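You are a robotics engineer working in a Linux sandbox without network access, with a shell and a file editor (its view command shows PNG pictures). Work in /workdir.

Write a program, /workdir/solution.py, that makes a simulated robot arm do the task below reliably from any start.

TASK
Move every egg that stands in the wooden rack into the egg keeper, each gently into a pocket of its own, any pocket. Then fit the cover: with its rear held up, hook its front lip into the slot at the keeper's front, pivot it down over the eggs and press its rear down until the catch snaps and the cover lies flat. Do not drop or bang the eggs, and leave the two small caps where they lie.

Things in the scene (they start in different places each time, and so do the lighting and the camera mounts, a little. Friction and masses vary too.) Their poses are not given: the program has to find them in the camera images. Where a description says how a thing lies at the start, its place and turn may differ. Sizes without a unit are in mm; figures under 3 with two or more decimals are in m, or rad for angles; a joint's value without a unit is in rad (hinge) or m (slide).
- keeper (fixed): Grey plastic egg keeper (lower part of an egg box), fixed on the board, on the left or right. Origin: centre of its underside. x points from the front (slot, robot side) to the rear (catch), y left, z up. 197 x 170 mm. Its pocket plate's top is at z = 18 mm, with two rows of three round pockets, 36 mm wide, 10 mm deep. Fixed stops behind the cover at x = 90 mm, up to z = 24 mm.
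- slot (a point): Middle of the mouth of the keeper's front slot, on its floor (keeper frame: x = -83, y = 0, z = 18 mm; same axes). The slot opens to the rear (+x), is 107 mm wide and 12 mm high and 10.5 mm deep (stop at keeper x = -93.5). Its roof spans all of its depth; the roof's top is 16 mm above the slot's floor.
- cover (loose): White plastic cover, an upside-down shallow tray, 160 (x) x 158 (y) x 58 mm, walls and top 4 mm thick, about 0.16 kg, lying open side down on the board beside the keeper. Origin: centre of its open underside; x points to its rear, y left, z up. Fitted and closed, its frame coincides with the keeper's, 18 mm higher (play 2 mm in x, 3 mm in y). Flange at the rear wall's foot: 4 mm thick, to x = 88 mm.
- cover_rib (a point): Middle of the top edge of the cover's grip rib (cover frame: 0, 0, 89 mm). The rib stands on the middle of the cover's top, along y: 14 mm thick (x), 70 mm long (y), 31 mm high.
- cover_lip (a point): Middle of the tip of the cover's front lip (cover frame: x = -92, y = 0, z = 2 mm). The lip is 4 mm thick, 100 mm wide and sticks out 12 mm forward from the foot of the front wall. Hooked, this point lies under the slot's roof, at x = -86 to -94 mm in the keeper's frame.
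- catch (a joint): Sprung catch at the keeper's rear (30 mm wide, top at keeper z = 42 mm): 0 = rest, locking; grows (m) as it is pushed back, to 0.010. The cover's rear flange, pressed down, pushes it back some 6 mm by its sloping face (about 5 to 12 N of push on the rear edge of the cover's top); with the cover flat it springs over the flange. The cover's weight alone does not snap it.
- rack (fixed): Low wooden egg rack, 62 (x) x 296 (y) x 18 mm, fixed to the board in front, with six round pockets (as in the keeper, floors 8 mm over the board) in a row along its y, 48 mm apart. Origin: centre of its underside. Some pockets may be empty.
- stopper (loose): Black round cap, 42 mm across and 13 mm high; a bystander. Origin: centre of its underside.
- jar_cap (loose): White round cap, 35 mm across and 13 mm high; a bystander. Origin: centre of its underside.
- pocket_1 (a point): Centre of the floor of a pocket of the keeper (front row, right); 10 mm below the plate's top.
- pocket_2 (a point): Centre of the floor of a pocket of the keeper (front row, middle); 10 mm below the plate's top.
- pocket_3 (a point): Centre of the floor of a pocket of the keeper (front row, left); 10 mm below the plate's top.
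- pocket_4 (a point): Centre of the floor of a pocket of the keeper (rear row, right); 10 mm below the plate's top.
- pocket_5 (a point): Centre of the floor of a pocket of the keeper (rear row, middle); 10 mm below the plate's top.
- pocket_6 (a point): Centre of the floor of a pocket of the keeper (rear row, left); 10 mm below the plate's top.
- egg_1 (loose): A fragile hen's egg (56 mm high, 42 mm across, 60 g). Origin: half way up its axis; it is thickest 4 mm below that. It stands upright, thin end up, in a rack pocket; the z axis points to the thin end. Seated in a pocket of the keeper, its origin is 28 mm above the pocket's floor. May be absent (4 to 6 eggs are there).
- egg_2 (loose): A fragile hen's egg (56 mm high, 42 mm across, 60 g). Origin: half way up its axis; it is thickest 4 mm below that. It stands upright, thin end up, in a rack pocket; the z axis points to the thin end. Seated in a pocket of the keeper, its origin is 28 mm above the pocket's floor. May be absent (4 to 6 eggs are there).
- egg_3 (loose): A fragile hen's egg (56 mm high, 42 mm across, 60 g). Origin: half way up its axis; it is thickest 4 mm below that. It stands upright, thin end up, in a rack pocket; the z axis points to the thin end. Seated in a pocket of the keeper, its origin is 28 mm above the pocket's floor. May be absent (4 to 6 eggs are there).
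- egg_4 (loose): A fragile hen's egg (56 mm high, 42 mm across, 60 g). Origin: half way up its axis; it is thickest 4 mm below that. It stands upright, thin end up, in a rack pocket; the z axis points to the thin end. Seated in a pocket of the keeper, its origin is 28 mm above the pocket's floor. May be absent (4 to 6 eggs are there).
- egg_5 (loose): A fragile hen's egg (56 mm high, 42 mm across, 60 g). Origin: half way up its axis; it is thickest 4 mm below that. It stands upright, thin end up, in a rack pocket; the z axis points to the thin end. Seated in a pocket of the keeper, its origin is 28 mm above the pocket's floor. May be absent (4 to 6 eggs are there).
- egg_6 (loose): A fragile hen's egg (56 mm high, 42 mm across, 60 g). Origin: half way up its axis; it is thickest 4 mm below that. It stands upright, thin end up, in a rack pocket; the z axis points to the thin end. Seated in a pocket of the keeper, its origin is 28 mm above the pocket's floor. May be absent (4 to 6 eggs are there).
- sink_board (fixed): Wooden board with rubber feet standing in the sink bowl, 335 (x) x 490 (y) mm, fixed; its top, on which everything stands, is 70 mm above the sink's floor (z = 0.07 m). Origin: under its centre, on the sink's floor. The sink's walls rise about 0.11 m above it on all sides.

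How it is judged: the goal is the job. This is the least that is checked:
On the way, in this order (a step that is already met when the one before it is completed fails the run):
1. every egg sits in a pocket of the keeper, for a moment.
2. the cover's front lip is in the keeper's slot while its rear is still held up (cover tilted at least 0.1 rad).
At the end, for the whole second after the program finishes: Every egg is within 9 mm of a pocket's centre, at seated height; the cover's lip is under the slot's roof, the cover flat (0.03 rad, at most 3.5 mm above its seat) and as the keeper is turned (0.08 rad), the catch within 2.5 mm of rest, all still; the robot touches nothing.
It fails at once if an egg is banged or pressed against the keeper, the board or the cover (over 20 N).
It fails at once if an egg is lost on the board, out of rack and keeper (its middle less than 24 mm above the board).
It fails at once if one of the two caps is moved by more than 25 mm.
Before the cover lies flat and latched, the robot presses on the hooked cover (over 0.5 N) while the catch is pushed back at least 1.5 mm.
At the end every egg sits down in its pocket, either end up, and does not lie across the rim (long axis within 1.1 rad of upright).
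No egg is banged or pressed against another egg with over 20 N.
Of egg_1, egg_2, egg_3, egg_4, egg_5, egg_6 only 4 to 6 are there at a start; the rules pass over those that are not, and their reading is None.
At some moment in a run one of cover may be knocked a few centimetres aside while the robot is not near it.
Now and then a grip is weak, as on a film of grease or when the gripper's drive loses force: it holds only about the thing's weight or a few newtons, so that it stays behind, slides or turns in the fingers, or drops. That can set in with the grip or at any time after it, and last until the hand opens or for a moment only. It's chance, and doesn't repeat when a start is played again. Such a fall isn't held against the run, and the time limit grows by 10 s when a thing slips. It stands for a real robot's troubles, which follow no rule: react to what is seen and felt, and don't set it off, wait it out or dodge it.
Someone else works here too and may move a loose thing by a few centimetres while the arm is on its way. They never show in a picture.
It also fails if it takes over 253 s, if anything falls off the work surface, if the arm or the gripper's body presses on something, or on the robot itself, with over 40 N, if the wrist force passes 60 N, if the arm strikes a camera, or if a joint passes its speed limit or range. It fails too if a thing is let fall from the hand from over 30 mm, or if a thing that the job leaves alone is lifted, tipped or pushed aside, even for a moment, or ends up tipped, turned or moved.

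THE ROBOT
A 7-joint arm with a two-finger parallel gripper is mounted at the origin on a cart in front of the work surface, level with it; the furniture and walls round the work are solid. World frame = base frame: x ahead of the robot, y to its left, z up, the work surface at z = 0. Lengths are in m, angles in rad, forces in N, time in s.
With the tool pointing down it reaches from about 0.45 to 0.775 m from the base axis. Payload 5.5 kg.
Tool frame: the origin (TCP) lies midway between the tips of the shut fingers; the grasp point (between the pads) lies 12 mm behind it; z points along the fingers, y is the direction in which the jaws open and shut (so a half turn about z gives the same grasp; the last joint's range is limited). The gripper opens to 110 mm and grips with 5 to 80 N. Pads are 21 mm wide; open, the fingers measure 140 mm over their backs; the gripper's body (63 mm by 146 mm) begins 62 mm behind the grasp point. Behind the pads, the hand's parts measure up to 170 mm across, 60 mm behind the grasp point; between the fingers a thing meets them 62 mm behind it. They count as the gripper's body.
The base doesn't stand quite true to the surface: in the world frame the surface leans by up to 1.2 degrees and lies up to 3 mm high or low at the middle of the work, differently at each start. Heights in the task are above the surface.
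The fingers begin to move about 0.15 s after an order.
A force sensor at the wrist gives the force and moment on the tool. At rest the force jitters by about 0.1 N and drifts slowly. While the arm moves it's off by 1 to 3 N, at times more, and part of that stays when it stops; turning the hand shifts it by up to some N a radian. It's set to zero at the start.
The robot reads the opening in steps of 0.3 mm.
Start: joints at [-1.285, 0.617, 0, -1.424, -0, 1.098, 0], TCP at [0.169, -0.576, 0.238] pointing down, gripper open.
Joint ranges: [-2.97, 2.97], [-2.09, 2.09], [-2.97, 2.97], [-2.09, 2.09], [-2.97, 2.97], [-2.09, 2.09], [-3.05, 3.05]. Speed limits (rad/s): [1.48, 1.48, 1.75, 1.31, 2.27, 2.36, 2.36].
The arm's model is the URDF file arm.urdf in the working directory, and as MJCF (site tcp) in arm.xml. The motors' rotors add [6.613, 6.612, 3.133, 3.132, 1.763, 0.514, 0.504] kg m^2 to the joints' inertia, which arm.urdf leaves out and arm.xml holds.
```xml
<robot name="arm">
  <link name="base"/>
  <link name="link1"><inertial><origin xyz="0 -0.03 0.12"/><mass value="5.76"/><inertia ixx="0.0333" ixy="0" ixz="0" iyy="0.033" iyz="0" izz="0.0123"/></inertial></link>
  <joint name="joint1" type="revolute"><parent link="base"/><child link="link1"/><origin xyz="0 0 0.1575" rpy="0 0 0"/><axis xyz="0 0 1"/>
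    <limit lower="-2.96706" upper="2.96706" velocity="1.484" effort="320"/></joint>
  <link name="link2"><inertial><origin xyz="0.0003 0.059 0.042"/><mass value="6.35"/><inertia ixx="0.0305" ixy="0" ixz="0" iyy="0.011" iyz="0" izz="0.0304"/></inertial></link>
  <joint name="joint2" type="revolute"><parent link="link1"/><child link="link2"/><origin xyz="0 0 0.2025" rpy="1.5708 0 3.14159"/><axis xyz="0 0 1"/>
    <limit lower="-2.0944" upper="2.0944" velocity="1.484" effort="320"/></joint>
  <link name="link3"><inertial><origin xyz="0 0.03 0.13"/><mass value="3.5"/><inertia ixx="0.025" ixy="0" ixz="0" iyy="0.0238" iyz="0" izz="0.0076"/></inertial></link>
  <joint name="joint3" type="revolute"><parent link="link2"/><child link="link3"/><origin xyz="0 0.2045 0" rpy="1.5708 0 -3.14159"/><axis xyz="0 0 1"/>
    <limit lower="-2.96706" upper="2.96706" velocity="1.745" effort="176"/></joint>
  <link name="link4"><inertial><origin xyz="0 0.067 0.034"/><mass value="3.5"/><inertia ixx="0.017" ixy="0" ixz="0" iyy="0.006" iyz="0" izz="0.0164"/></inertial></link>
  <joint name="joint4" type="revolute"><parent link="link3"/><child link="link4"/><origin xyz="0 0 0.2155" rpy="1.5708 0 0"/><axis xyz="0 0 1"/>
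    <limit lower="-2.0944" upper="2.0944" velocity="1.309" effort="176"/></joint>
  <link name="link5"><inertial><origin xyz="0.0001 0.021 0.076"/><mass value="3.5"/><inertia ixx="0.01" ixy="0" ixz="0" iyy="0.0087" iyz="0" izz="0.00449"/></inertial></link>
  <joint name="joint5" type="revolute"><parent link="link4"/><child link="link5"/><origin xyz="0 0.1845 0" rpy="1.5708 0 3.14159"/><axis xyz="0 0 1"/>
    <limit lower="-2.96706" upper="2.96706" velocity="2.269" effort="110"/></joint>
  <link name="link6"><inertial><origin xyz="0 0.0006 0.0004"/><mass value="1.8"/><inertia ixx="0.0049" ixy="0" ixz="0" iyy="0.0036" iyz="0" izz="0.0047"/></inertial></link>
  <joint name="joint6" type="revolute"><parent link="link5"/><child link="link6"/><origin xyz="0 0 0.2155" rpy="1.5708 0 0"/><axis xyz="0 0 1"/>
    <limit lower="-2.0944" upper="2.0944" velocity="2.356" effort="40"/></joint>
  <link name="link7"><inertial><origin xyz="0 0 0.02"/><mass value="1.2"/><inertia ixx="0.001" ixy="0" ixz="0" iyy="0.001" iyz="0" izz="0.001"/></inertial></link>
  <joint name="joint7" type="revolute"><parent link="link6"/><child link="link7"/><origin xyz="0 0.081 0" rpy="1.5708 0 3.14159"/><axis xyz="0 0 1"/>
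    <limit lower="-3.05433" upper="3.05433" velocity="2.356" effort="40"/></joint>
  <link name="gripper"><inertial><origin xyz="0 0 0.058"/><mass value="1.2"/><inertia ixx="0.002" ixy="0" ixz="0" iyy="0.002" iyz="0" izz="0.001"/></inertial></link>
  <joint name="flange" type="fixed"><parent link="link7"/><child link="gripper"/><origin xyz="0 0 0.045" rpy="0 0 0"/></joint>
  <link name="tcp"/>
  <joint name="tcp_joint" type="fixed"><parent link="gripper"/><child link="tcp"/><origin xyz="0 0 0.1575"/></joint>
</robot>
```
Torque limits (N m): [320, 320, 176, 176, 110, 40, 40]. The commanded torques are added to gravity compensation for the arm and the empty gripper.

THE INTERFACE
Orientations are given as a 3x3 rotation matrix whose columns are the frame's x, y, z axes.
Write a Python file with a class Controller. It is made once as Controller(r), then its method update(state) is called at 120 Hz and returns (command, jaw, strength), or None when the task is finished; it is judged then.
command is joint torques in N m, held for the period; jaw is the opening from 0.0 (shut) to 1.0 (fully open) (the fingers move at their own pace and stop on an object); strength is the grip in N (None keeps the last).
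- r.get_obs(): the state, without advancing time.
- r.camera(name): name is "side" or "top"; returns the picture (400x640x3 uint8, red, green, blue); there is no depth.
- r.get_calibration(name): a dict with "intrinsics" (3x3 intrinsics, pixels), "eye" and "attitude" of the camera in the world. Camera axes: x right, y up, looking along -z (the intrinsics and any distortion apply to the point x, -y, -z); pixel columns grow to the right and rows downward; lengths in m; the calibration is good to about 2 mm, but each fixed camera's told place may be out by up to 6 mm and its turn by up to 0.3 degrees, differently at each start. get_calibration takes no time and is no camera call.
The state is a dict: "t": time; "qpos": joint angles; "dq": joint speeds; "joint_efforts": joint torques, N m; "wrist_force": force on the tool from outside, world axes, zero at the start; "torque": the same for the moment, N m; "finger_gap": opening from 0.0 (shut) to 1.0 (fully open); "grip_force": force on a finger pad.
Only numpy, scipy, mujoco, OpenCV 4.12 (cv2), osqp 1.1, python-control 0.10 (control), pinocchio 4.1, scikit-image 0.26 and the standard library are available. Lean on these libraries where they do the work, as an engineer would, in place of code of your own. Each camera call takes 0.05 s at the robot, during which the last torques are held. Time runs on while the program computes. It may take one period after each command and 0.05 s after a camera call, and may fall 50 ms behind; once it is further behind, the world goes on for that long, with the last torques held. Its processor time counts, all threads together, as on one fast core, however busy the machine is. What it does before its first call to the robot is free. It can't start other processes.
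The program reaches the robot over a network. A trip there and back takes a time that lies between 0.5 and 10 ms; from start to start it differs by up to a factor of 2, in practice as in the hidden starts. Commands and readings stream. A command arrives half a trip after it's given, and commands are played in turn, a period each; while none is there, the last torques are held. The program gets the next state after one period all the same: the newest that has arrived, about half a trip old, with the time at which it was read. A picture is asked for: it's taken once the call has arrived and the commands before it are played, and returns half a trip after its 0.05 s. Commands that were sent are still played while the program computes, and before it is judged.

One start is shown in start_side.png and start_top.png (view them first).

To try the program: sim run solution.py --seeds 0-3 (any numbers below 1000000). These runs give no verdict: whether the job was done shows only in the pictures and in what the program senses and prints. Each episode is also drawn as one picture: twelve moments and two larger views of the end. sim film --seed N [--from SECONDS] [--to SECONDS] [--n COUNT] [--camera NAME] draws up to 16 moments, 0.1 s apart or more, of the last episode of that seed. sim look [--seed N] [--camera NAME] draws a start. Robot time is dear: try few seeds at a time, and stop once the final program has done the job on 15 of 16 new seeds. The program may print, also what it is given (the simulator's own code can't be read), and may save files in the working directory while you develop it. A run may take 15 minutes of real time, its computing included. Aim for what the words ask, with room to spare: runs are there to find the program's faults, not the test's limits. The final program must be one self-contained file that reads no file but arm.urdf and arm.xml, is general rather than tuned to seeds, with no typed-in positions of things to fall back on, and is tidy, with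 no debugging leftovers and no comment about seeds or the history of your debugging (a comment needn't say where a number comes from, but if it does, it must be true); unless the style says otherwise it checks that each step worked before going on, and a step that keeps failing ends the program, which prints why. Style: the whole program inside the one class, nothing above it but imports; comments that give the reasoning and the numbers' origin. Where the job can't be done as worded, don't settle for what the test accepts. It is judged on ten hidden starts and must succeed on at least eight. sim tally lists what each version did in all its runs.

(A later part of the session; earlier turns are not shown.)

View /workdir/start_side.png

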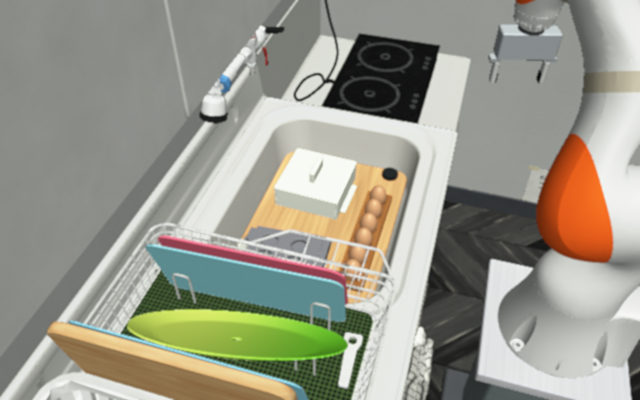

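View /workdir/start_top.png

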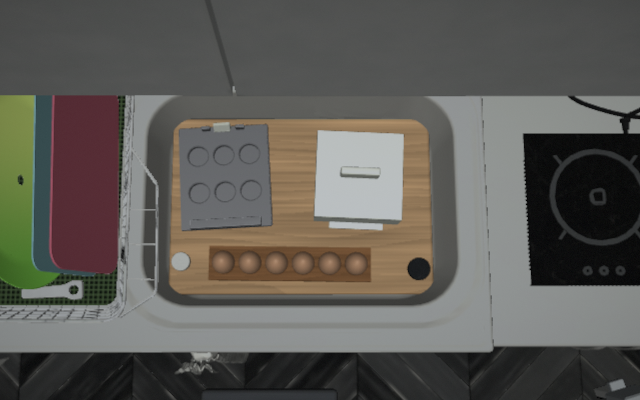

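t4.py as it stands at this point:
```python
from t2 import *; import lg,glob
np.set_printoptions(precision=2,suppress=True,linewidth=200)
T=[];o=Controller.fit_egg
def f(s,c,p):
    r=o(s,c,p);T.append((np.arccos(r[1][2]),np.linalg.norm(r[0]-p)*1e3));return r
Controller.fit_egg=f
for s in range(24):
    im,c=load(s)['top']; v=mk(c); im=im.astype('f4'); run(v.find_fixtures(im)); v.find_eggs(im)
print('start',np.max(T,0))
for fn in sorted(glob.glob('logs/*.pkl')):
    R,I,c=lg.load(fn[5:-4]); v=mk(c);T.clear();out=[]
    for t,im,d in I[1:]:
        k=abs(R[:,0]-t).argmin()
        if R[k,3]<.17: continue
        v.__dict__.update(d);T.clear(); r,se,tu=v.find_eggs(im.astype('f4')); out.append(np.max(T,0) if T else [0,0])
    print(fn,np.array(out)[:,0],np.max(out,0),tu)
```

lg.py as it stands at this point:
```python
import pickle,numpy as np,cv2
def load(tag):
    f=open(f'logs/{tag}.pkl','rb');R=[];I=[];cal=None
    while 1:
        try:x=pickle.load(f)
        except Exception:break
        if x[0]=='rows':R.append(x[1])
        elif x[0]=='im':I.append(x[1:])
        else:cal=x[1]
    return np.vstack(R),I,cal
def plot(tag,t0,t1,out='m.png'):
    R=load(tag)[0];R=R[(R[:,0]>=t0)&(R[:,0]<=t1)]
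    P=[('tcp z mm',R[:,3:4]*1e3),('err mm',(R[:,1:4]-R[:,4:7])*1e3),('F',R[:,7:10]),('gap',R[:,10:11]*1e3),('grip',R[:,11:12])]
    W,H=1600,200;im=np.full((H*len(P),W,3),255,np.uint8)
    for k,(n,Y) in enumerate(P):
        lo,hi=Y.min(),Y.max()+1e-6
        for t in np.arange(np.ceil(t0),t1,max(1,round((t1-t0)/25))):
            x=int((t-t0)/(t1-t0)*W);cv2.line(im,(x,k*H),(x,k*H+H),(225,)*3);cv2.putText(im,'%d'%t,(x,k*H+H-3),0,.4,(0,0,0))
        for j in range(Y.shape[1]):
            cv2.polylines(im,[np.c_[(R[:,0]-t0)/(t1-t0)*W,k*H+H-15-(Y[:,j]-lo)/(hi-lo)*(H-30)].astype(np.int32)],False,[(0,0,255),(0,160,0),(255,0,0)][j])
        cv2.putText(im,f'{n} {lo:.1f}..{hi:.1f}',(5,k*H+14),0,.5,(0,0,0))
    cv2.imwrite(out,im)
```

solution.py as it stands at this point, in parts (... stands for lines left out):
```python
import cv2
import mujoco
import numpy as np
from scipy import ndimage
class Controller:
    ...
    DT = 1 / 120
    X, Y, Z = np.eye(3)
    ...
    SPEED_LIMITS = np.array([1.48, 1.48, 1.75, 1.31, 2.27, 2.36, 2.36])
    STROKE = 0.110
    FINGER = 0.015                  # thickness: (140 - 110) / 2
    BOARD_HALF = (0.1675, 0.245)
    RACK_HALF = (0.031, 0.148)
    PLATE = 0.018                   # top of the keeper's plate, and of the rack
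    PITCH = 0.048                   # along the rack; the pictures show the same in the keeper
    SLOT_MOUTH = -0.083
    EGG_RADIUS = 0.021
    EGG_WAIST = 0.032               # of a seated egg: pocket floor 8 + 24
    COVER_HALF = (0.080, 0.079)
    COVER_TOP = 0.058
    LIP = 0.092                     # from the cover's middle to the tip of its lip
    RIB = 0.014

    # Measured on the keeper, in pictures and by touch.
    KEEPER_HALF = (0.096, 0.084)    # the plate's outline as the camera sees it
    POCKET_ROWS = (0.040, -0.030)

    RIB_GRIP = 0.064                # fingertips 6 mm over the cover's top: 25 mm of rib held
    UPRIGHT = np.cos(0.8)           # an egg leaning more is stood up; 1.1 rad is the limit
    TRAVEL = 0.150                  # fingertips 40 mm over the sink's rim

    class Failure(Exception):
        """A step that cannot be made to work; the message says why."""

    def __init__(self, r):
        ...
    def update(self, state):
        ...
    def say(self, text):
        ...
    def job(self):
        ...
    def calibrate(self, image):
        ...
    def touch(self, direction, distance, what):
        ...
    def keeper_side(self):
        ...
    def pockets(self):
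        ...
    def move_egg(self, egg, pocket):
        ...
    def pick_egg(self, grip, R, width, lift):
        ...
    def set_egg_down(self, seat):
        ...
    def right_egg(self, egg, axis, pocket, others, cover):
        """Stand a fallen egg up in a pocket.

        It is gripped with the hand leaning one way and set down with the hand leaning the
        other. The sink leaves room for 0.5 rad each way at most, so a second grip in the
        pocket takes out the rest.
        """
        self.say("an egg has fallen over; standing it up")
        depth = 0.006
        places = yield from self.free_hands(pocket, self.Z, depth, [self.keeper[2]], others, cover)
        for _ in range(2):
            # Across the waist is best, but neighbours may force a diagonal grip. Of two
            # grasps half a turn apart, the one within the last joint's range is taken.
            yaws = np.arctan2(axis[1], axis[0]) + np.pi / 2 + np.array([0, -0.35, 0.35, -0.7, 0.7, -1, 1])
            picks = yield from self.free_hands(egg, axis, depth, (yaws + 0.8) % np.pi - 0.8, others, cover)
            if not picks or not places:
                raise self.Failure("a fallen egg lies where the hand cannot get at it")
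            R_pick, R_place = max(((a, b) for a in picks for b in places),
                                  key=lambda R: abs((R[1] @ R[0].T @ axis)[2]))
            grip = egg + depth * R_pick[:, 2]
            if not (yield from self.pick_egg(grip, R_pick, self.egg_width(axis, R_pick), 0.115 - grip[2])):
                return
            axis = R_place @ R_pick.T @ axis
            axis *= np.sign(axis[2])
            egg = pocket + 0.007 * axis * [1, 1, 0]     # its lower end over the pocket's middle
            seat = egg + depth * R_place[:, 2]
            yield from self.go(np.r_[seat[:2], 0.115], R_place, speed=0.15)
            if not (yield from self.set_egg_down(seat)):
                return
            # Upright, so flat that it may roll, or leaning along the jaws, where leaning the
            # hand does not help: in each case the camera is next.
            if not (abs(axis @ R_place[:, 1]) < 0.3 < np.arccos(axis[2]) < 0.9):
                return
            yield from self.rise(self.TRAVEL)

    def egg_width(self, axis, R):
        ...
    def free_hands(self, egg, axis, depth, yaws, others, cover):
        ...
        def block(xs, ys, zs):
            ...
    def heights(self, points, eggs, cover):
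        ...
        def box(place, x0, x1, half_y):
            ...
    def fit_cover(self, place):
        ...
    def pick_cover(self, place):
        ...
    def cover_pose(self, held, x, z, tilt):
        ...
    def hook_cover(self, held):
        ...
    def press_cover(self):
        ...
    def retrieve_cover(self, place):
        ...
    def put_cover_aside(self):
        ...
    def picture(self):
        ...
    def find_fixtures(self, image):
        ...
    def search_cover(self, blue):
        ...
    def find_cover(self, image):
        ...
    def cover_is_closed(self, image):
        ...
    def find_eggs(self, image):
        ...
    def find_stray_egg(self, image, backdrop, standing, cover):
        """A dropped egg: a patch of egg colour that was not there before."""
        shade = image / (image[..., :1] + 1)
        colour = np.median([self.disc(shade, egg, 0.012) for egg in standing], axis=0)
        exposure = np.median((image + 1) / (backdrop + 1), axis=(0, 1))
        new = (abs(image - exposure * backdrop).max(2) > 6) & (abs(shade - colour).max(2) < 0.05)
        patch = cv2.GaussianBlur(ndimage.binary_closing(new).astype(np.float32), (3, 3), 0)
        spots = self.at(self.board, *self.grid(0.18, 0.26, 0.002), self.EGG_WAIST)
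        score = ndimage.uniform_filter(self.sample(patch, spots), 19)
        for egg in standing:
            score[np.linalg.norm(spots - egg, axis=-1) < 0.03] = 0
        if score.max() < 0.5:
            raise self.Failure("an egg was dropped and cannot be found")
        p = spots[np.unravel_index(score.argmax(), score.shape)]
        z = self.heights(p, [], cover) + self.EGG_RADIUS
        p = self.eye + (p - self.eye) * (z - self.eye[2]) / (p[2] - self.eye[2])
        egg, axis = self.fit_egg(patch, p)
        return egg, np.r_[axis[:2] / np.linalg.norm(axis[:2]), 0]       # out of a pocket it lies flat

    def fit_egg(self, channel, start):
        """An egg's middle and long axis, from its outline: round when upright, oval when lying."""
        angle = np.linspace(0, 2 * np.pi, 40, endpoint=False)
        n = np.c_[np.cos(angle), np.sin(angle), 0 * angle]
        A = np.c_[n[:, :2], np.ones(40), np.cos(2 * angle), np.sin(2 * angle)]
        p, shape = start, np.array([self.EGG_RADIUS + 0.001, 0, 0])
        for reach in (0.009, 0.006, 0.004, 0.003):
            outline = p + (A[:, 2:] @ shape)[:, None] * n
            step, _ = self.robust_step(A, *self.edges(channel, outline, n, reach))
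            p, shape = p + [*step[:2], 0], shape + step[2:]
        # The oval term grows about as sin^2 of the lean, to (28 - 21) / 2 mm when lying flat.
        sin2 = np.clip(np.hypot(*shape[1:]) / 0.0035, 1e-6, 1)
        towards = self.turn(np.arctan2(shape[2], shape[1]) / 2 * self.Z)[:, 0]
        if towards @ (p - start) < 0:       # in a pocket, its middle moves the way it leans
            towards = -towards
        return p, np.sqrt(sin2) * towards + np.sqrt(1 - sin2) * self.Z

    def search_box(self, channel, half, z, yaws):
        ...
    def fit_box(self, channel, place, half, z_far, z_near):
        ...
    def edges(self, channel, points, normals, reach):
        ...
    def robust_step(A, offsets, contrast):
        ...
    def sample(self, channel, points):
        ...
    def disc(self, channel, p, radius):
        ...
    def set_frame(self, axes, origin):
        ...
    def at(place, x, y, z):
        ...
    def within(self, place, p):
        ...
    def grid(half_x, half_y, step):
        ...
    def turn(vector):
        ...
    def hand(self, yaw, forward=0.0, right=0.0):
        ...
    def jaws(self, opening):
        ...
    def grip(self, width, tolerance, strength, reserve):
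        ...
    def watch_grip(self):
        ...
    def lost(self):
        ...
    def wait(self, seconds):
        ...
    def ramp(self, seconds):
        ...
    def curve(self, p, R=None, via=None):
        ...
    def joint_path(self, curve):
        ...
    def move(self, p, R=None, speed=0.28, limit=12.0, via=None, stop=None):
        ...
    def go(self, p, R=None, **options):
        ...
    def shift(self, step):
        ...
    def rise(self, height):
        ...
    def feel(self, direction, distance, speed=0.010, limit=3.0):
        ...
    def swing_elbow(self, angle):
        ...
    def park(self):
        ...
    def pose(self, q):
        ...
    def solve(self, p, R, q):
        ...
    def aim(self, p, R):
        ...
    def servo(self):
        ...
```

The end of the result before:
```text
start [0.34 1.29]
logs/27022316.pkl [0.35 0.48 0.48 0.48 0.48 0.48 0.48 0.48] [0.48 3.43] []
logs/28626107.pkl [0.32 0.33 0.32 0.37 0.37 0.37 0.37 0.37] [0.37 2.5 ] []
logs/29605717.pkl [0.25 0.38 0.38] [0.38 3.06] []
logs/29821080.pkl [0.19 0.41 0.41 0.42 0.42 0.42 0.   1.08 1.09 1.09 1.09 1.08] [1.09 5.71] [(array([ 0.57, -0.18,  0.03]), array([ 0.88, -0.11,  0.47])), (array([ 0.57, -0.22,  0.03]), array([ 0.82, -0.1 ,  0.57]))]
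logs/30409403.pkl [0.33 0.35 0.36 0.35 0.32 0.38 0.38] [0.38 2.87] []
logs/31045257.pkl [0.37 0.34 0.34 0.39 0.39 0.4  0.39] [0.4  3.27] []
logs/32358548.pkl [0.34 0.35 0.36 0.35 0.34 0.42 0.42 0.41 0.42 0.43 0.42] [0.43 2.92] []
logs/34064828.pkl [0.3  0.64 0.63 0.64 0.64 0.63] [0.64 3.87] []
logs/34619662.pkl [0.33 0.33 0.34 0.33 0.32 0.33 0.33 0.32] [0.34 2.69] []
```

```bash
cd /workdir; python - <<'E'
s=open('solution.py').read()
def rep(a,b):
    global s
    assert s.count(a)==1,(a,s.count(a)); s=s.replace(a,b)
rep('''        return p, np.sqrt(sin2) * towards + np.sqrt(1 - sin2) * self.Z
''','''        sight = (self.eye - p) / np.linalg.norm(self.eye - p)       # the lean is seen from this line
        return p, self.turn(np.cross(self.Z, sight)) @ (np.sqrt(sin2) * towards + np.sqrt(1 - sin2) * self.Z)
''')
open('solution.py','w').write(s)
E
python t4.py; python -c "
from lg import *
A=load('34064828')[1];B=load('27022316')[1]
ims=[A[1][1],A[5][1],B[7][1]]
cv2.imwrite('m.png',np.hstack([cv2.resize(i[90:310,150:330,::-1],None,fx=3.2,fy=3.2,interpolation=2) for i in ims]))
plot('34064828',23,34,'m2.png')"
```

View /workdir/m.png

```text
start [0.49 1.29]
logs/27022316.pkl [0.22 0.29 0.48 0.66 0.66 0.69 0.68 0.69] [0.69 3.43] []
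logs/28626107.pkl [0.21 0.19 0.39 0.63 0.63 0.63 0.62 0.63] [0.63 2.5 ] []
logs/29605717.pkl [0.34 0.27 0.27] [0.34 3.06] []
logs/29821080.pkl [0.32 0.38 0.37 0.33 0.17 0.17 0.   0.88 0.88 0.88 0.88 0.88] [0.88 5.71] [(array([ 0.57, -0.18,  0.03]), array([ 0.77, -0.07,  0.64]))]
logs/30409403.pkl [0.38 0.39 0.47 0.47 0.47 0.65 0.64] [0.65 2.87] []
logs/31045257.pkl [0.28 0.51 0.51 0.51 0.51 0.51 0.51] [0.51 3.27] []
logs/32358548.pkl [0.31 0.6  0.6  0.6  0.59 0.69 0.69 0.68 0.69 0.7  0.69] [0.7  2.92] []
logs/34064828.pkl [0.18 0.39 0.47 0.47 0.47 0.46] [0.47 3.87] []
logs/34619662.pkl [0.29 0.54 0.54 0.54 0.55 0.57 0.56 0.56] [0.57 2.69] []
```

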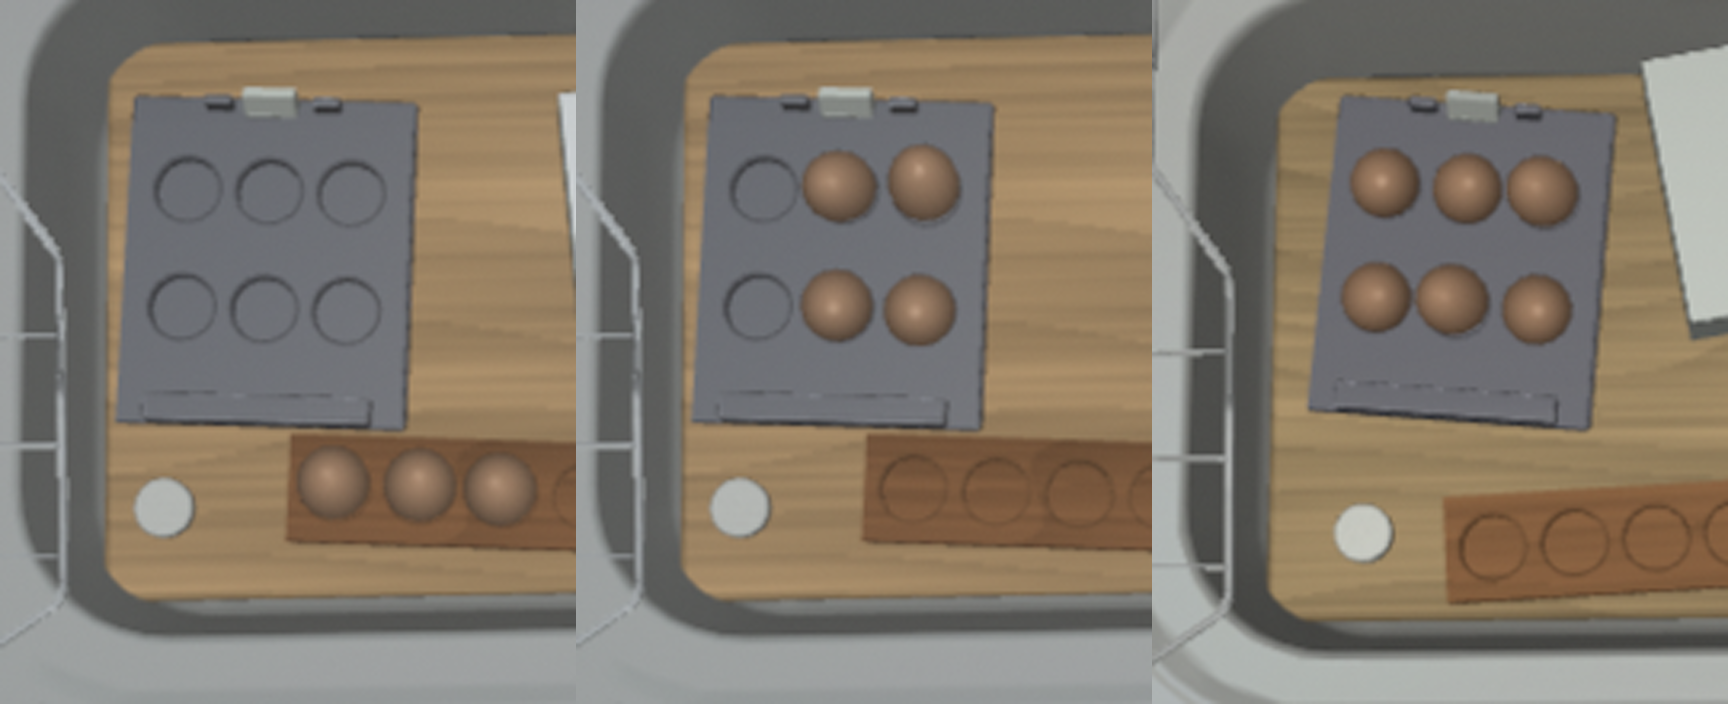

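```bash
cd /workdir; python - <<'E'
s=open('solution.py').read()
def rep(a,b):
    global s
    assert s.count(a)==1,(a,s.count(a)); s=s.replace(a,b)
rep('''        sin2 = np.clip(np.hypot(*shape[1:]) / 0.0035, 1e-6, 1)
''','''        sin2 = min(np.hypot(*shape[1:]) / 0.0035, 1)
        if sin2 < 0.5:                      # too round to tell which way it leans
            return p, self.Z
''')
rep('''        egg, axis = self.fit_egg(patch, p)
        return egg, np.r_[axis[:2] / np.linalg.norm(axis[:2]), 0]       # out of a pocket it lies flat
''','''        egg, axis = self.fit_egg(patch, p)
        yaw = np.arctan2(axis[1], axis[0])
        return egg, np.array([np.cos(yaw), np.sin(yaw), 0])     # out of a pocket it lies flat
''')
rep("np.cos(0.8)           #","np.cos(0.85)          #")
open('solution.py','w').write(s)
E
sed -i 's/R, 0.068)/R, 0.042, 0.068)/; s/-0.06, -0.125 \*/-0.03, -0.125 */' stageA.txt
cat solution.py devtail.txt stageA.txt > devA.py; cat solution.py devtail.txt stageB.txt > devB.py; sim run devA.py --seeds 3; sim run devB.py --seeds 15
```

```text
seed 3: ran (47.44 s)
  peaks (forces smoothed over 0.04 s; joint_speed as a share of its limit): {'wrist_N': 4.96, 'joint_speed': 0.74}; upsets: ['cover was moved 25 mm at 2.4 s', 'cover knocked at 35.1 s']
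  printed:
    tag 29605717
      21.0 s  camera corrected by 5.6 mm; the board leans 1.2 degrees
      45.4 s  an egg has fallen over; standing it up
      46.1 s  giving up: a fallen egg lies where the hand cannot get at it
seed 3 drawn, picture: /workdir/pics/film_37_3.png
1 run
seed 15: ran (153.82 s)
  peaks (forces smoothed over 0.04 s; joint_speed as a share of its limit): {'wrist_N': 20.02, 'joint_speed': 0.75}; upsets: ['cover knocked at 28.5 s']
  printed:
    tag 29821080
      19.5 s  camera corrected by 3.6 mm; the board leans 0.9 degrees
      74.5 s  the cover is not where it was seen
      93.6 s  the cover has slipped out of the fingers
      93.6 s  the grip is weak
      95.7 s  laying the cover down afresh
     112.9 s  an egg has fallen over; standing it up
     140.3 s  lip 9.2 mm into the slot
     152.5 s  done: 4 eggs in the keeper, cover latched
seed 15 drawn, picture: /workdir/pics/film_38_15.png
1 run
```

```bash
cd /workdir; python -c "
from lg import *
A=load('29605717')[1];B=load('29821080')[1]
print([round(b[0]) for b in B])
ims=[A[-1][1]]+[b[1] for b in B if 110<b[0]<131]+[B[-1][1]]
cv2.imwrite('m.png',np.vstack([np.hstack([cv2.resize(i[70:330,150:490,::-1],None,fx=2.2,fy=2.2,interpolation=2) for i in ims[k:k+2]]) for k in (0,2)]))
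"
```

View /workdir/m.png

```text
[0, 21, 33, 44, 56, 69, 74, 79, 85, 95, 113, 125, 131, 152]
```

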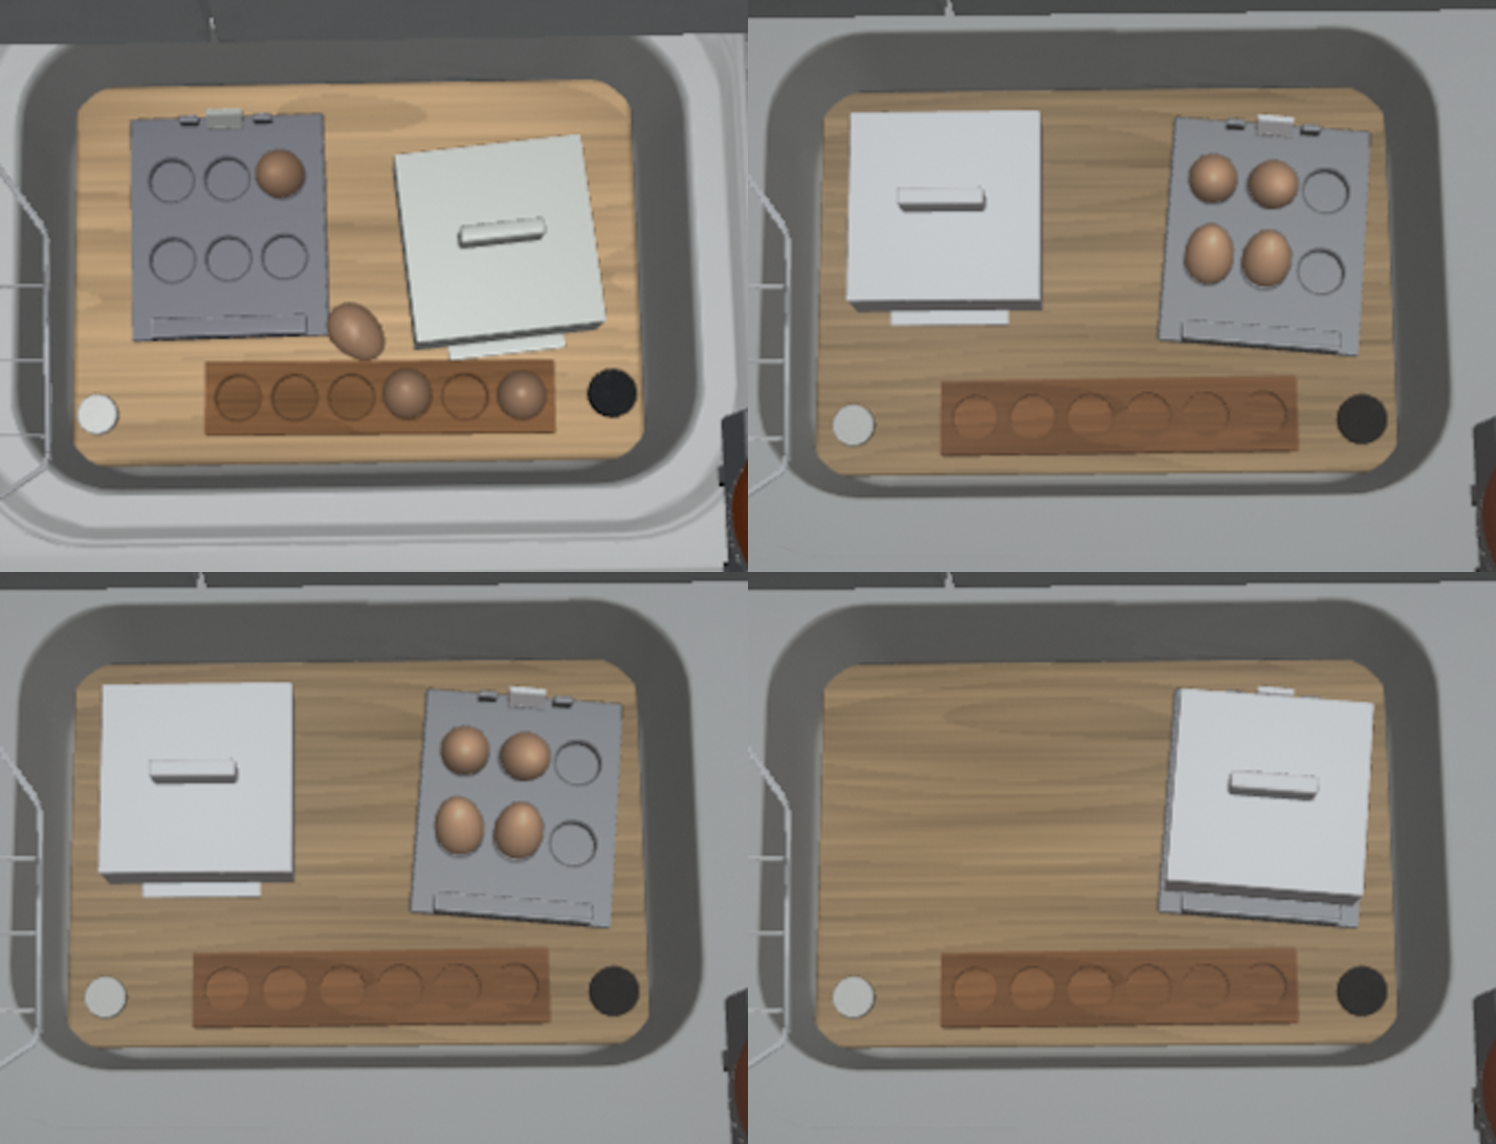

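```bash
cd /workdir; python - <<'E'
s=open('solution.py').read()
def rep(a,b):
    global s
    assert s.count(a)==1,(a,s.count(a)); s=s.replace(a,b)
rep('''        depth = 0.006
        places = yield from self.free_hands(pocket, self.Z, depth, [self.keeper[2]], others, cover)
''','''        places = yield from self.free_hands(pocket, self.Z, 0.006, [self.keeper[2]], others, cover)
''')
rep('''            picks = yield from self.free_hands(egg, axis, depth, (yaws + 0.8) % np.pi - 0.8, others, cover)
            if not picks or not places:
                raise''','''            # Fingertips past the egg's middle or, beside the rack or keeper, just short of it.
            for depth in (0.006, -0.003):
                picks = yield from self.free_hands(egg, axis, depth, (yaws + 0.8) % np.pi - 0.8, others, cover)
                if picks and places:
                    break
            else:
                raise''')
open('solution.py','w').write(s)
E
cat solution.py devtail.txt stageA.txt > devA.py;sim run devA.py --seeds 3
```

```text
seed 3: ran (110.6 s)
  peaks (forces smoothed over 0.04 s; joint_speed as a share of its limit): {'wrist_N': 4.96, 'joint_speed': 0.74}; upsets: ['cover was moved 25 mm at 2.4 s', 'cover knocked at 35.1 s']
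  printed:
    tag 29605717
      21.0 s  camera corrected by 5.6 mm; the board leans 1.2 degrees
      45.4 s  an egg has fallen over; standing it up
      70.3 s  an egg has fallen over; standing it up
     109.3 s  giving up: staged test ends
seed 3 drawn, picture: /workdir/pics/film_39_3.png
1 run
```

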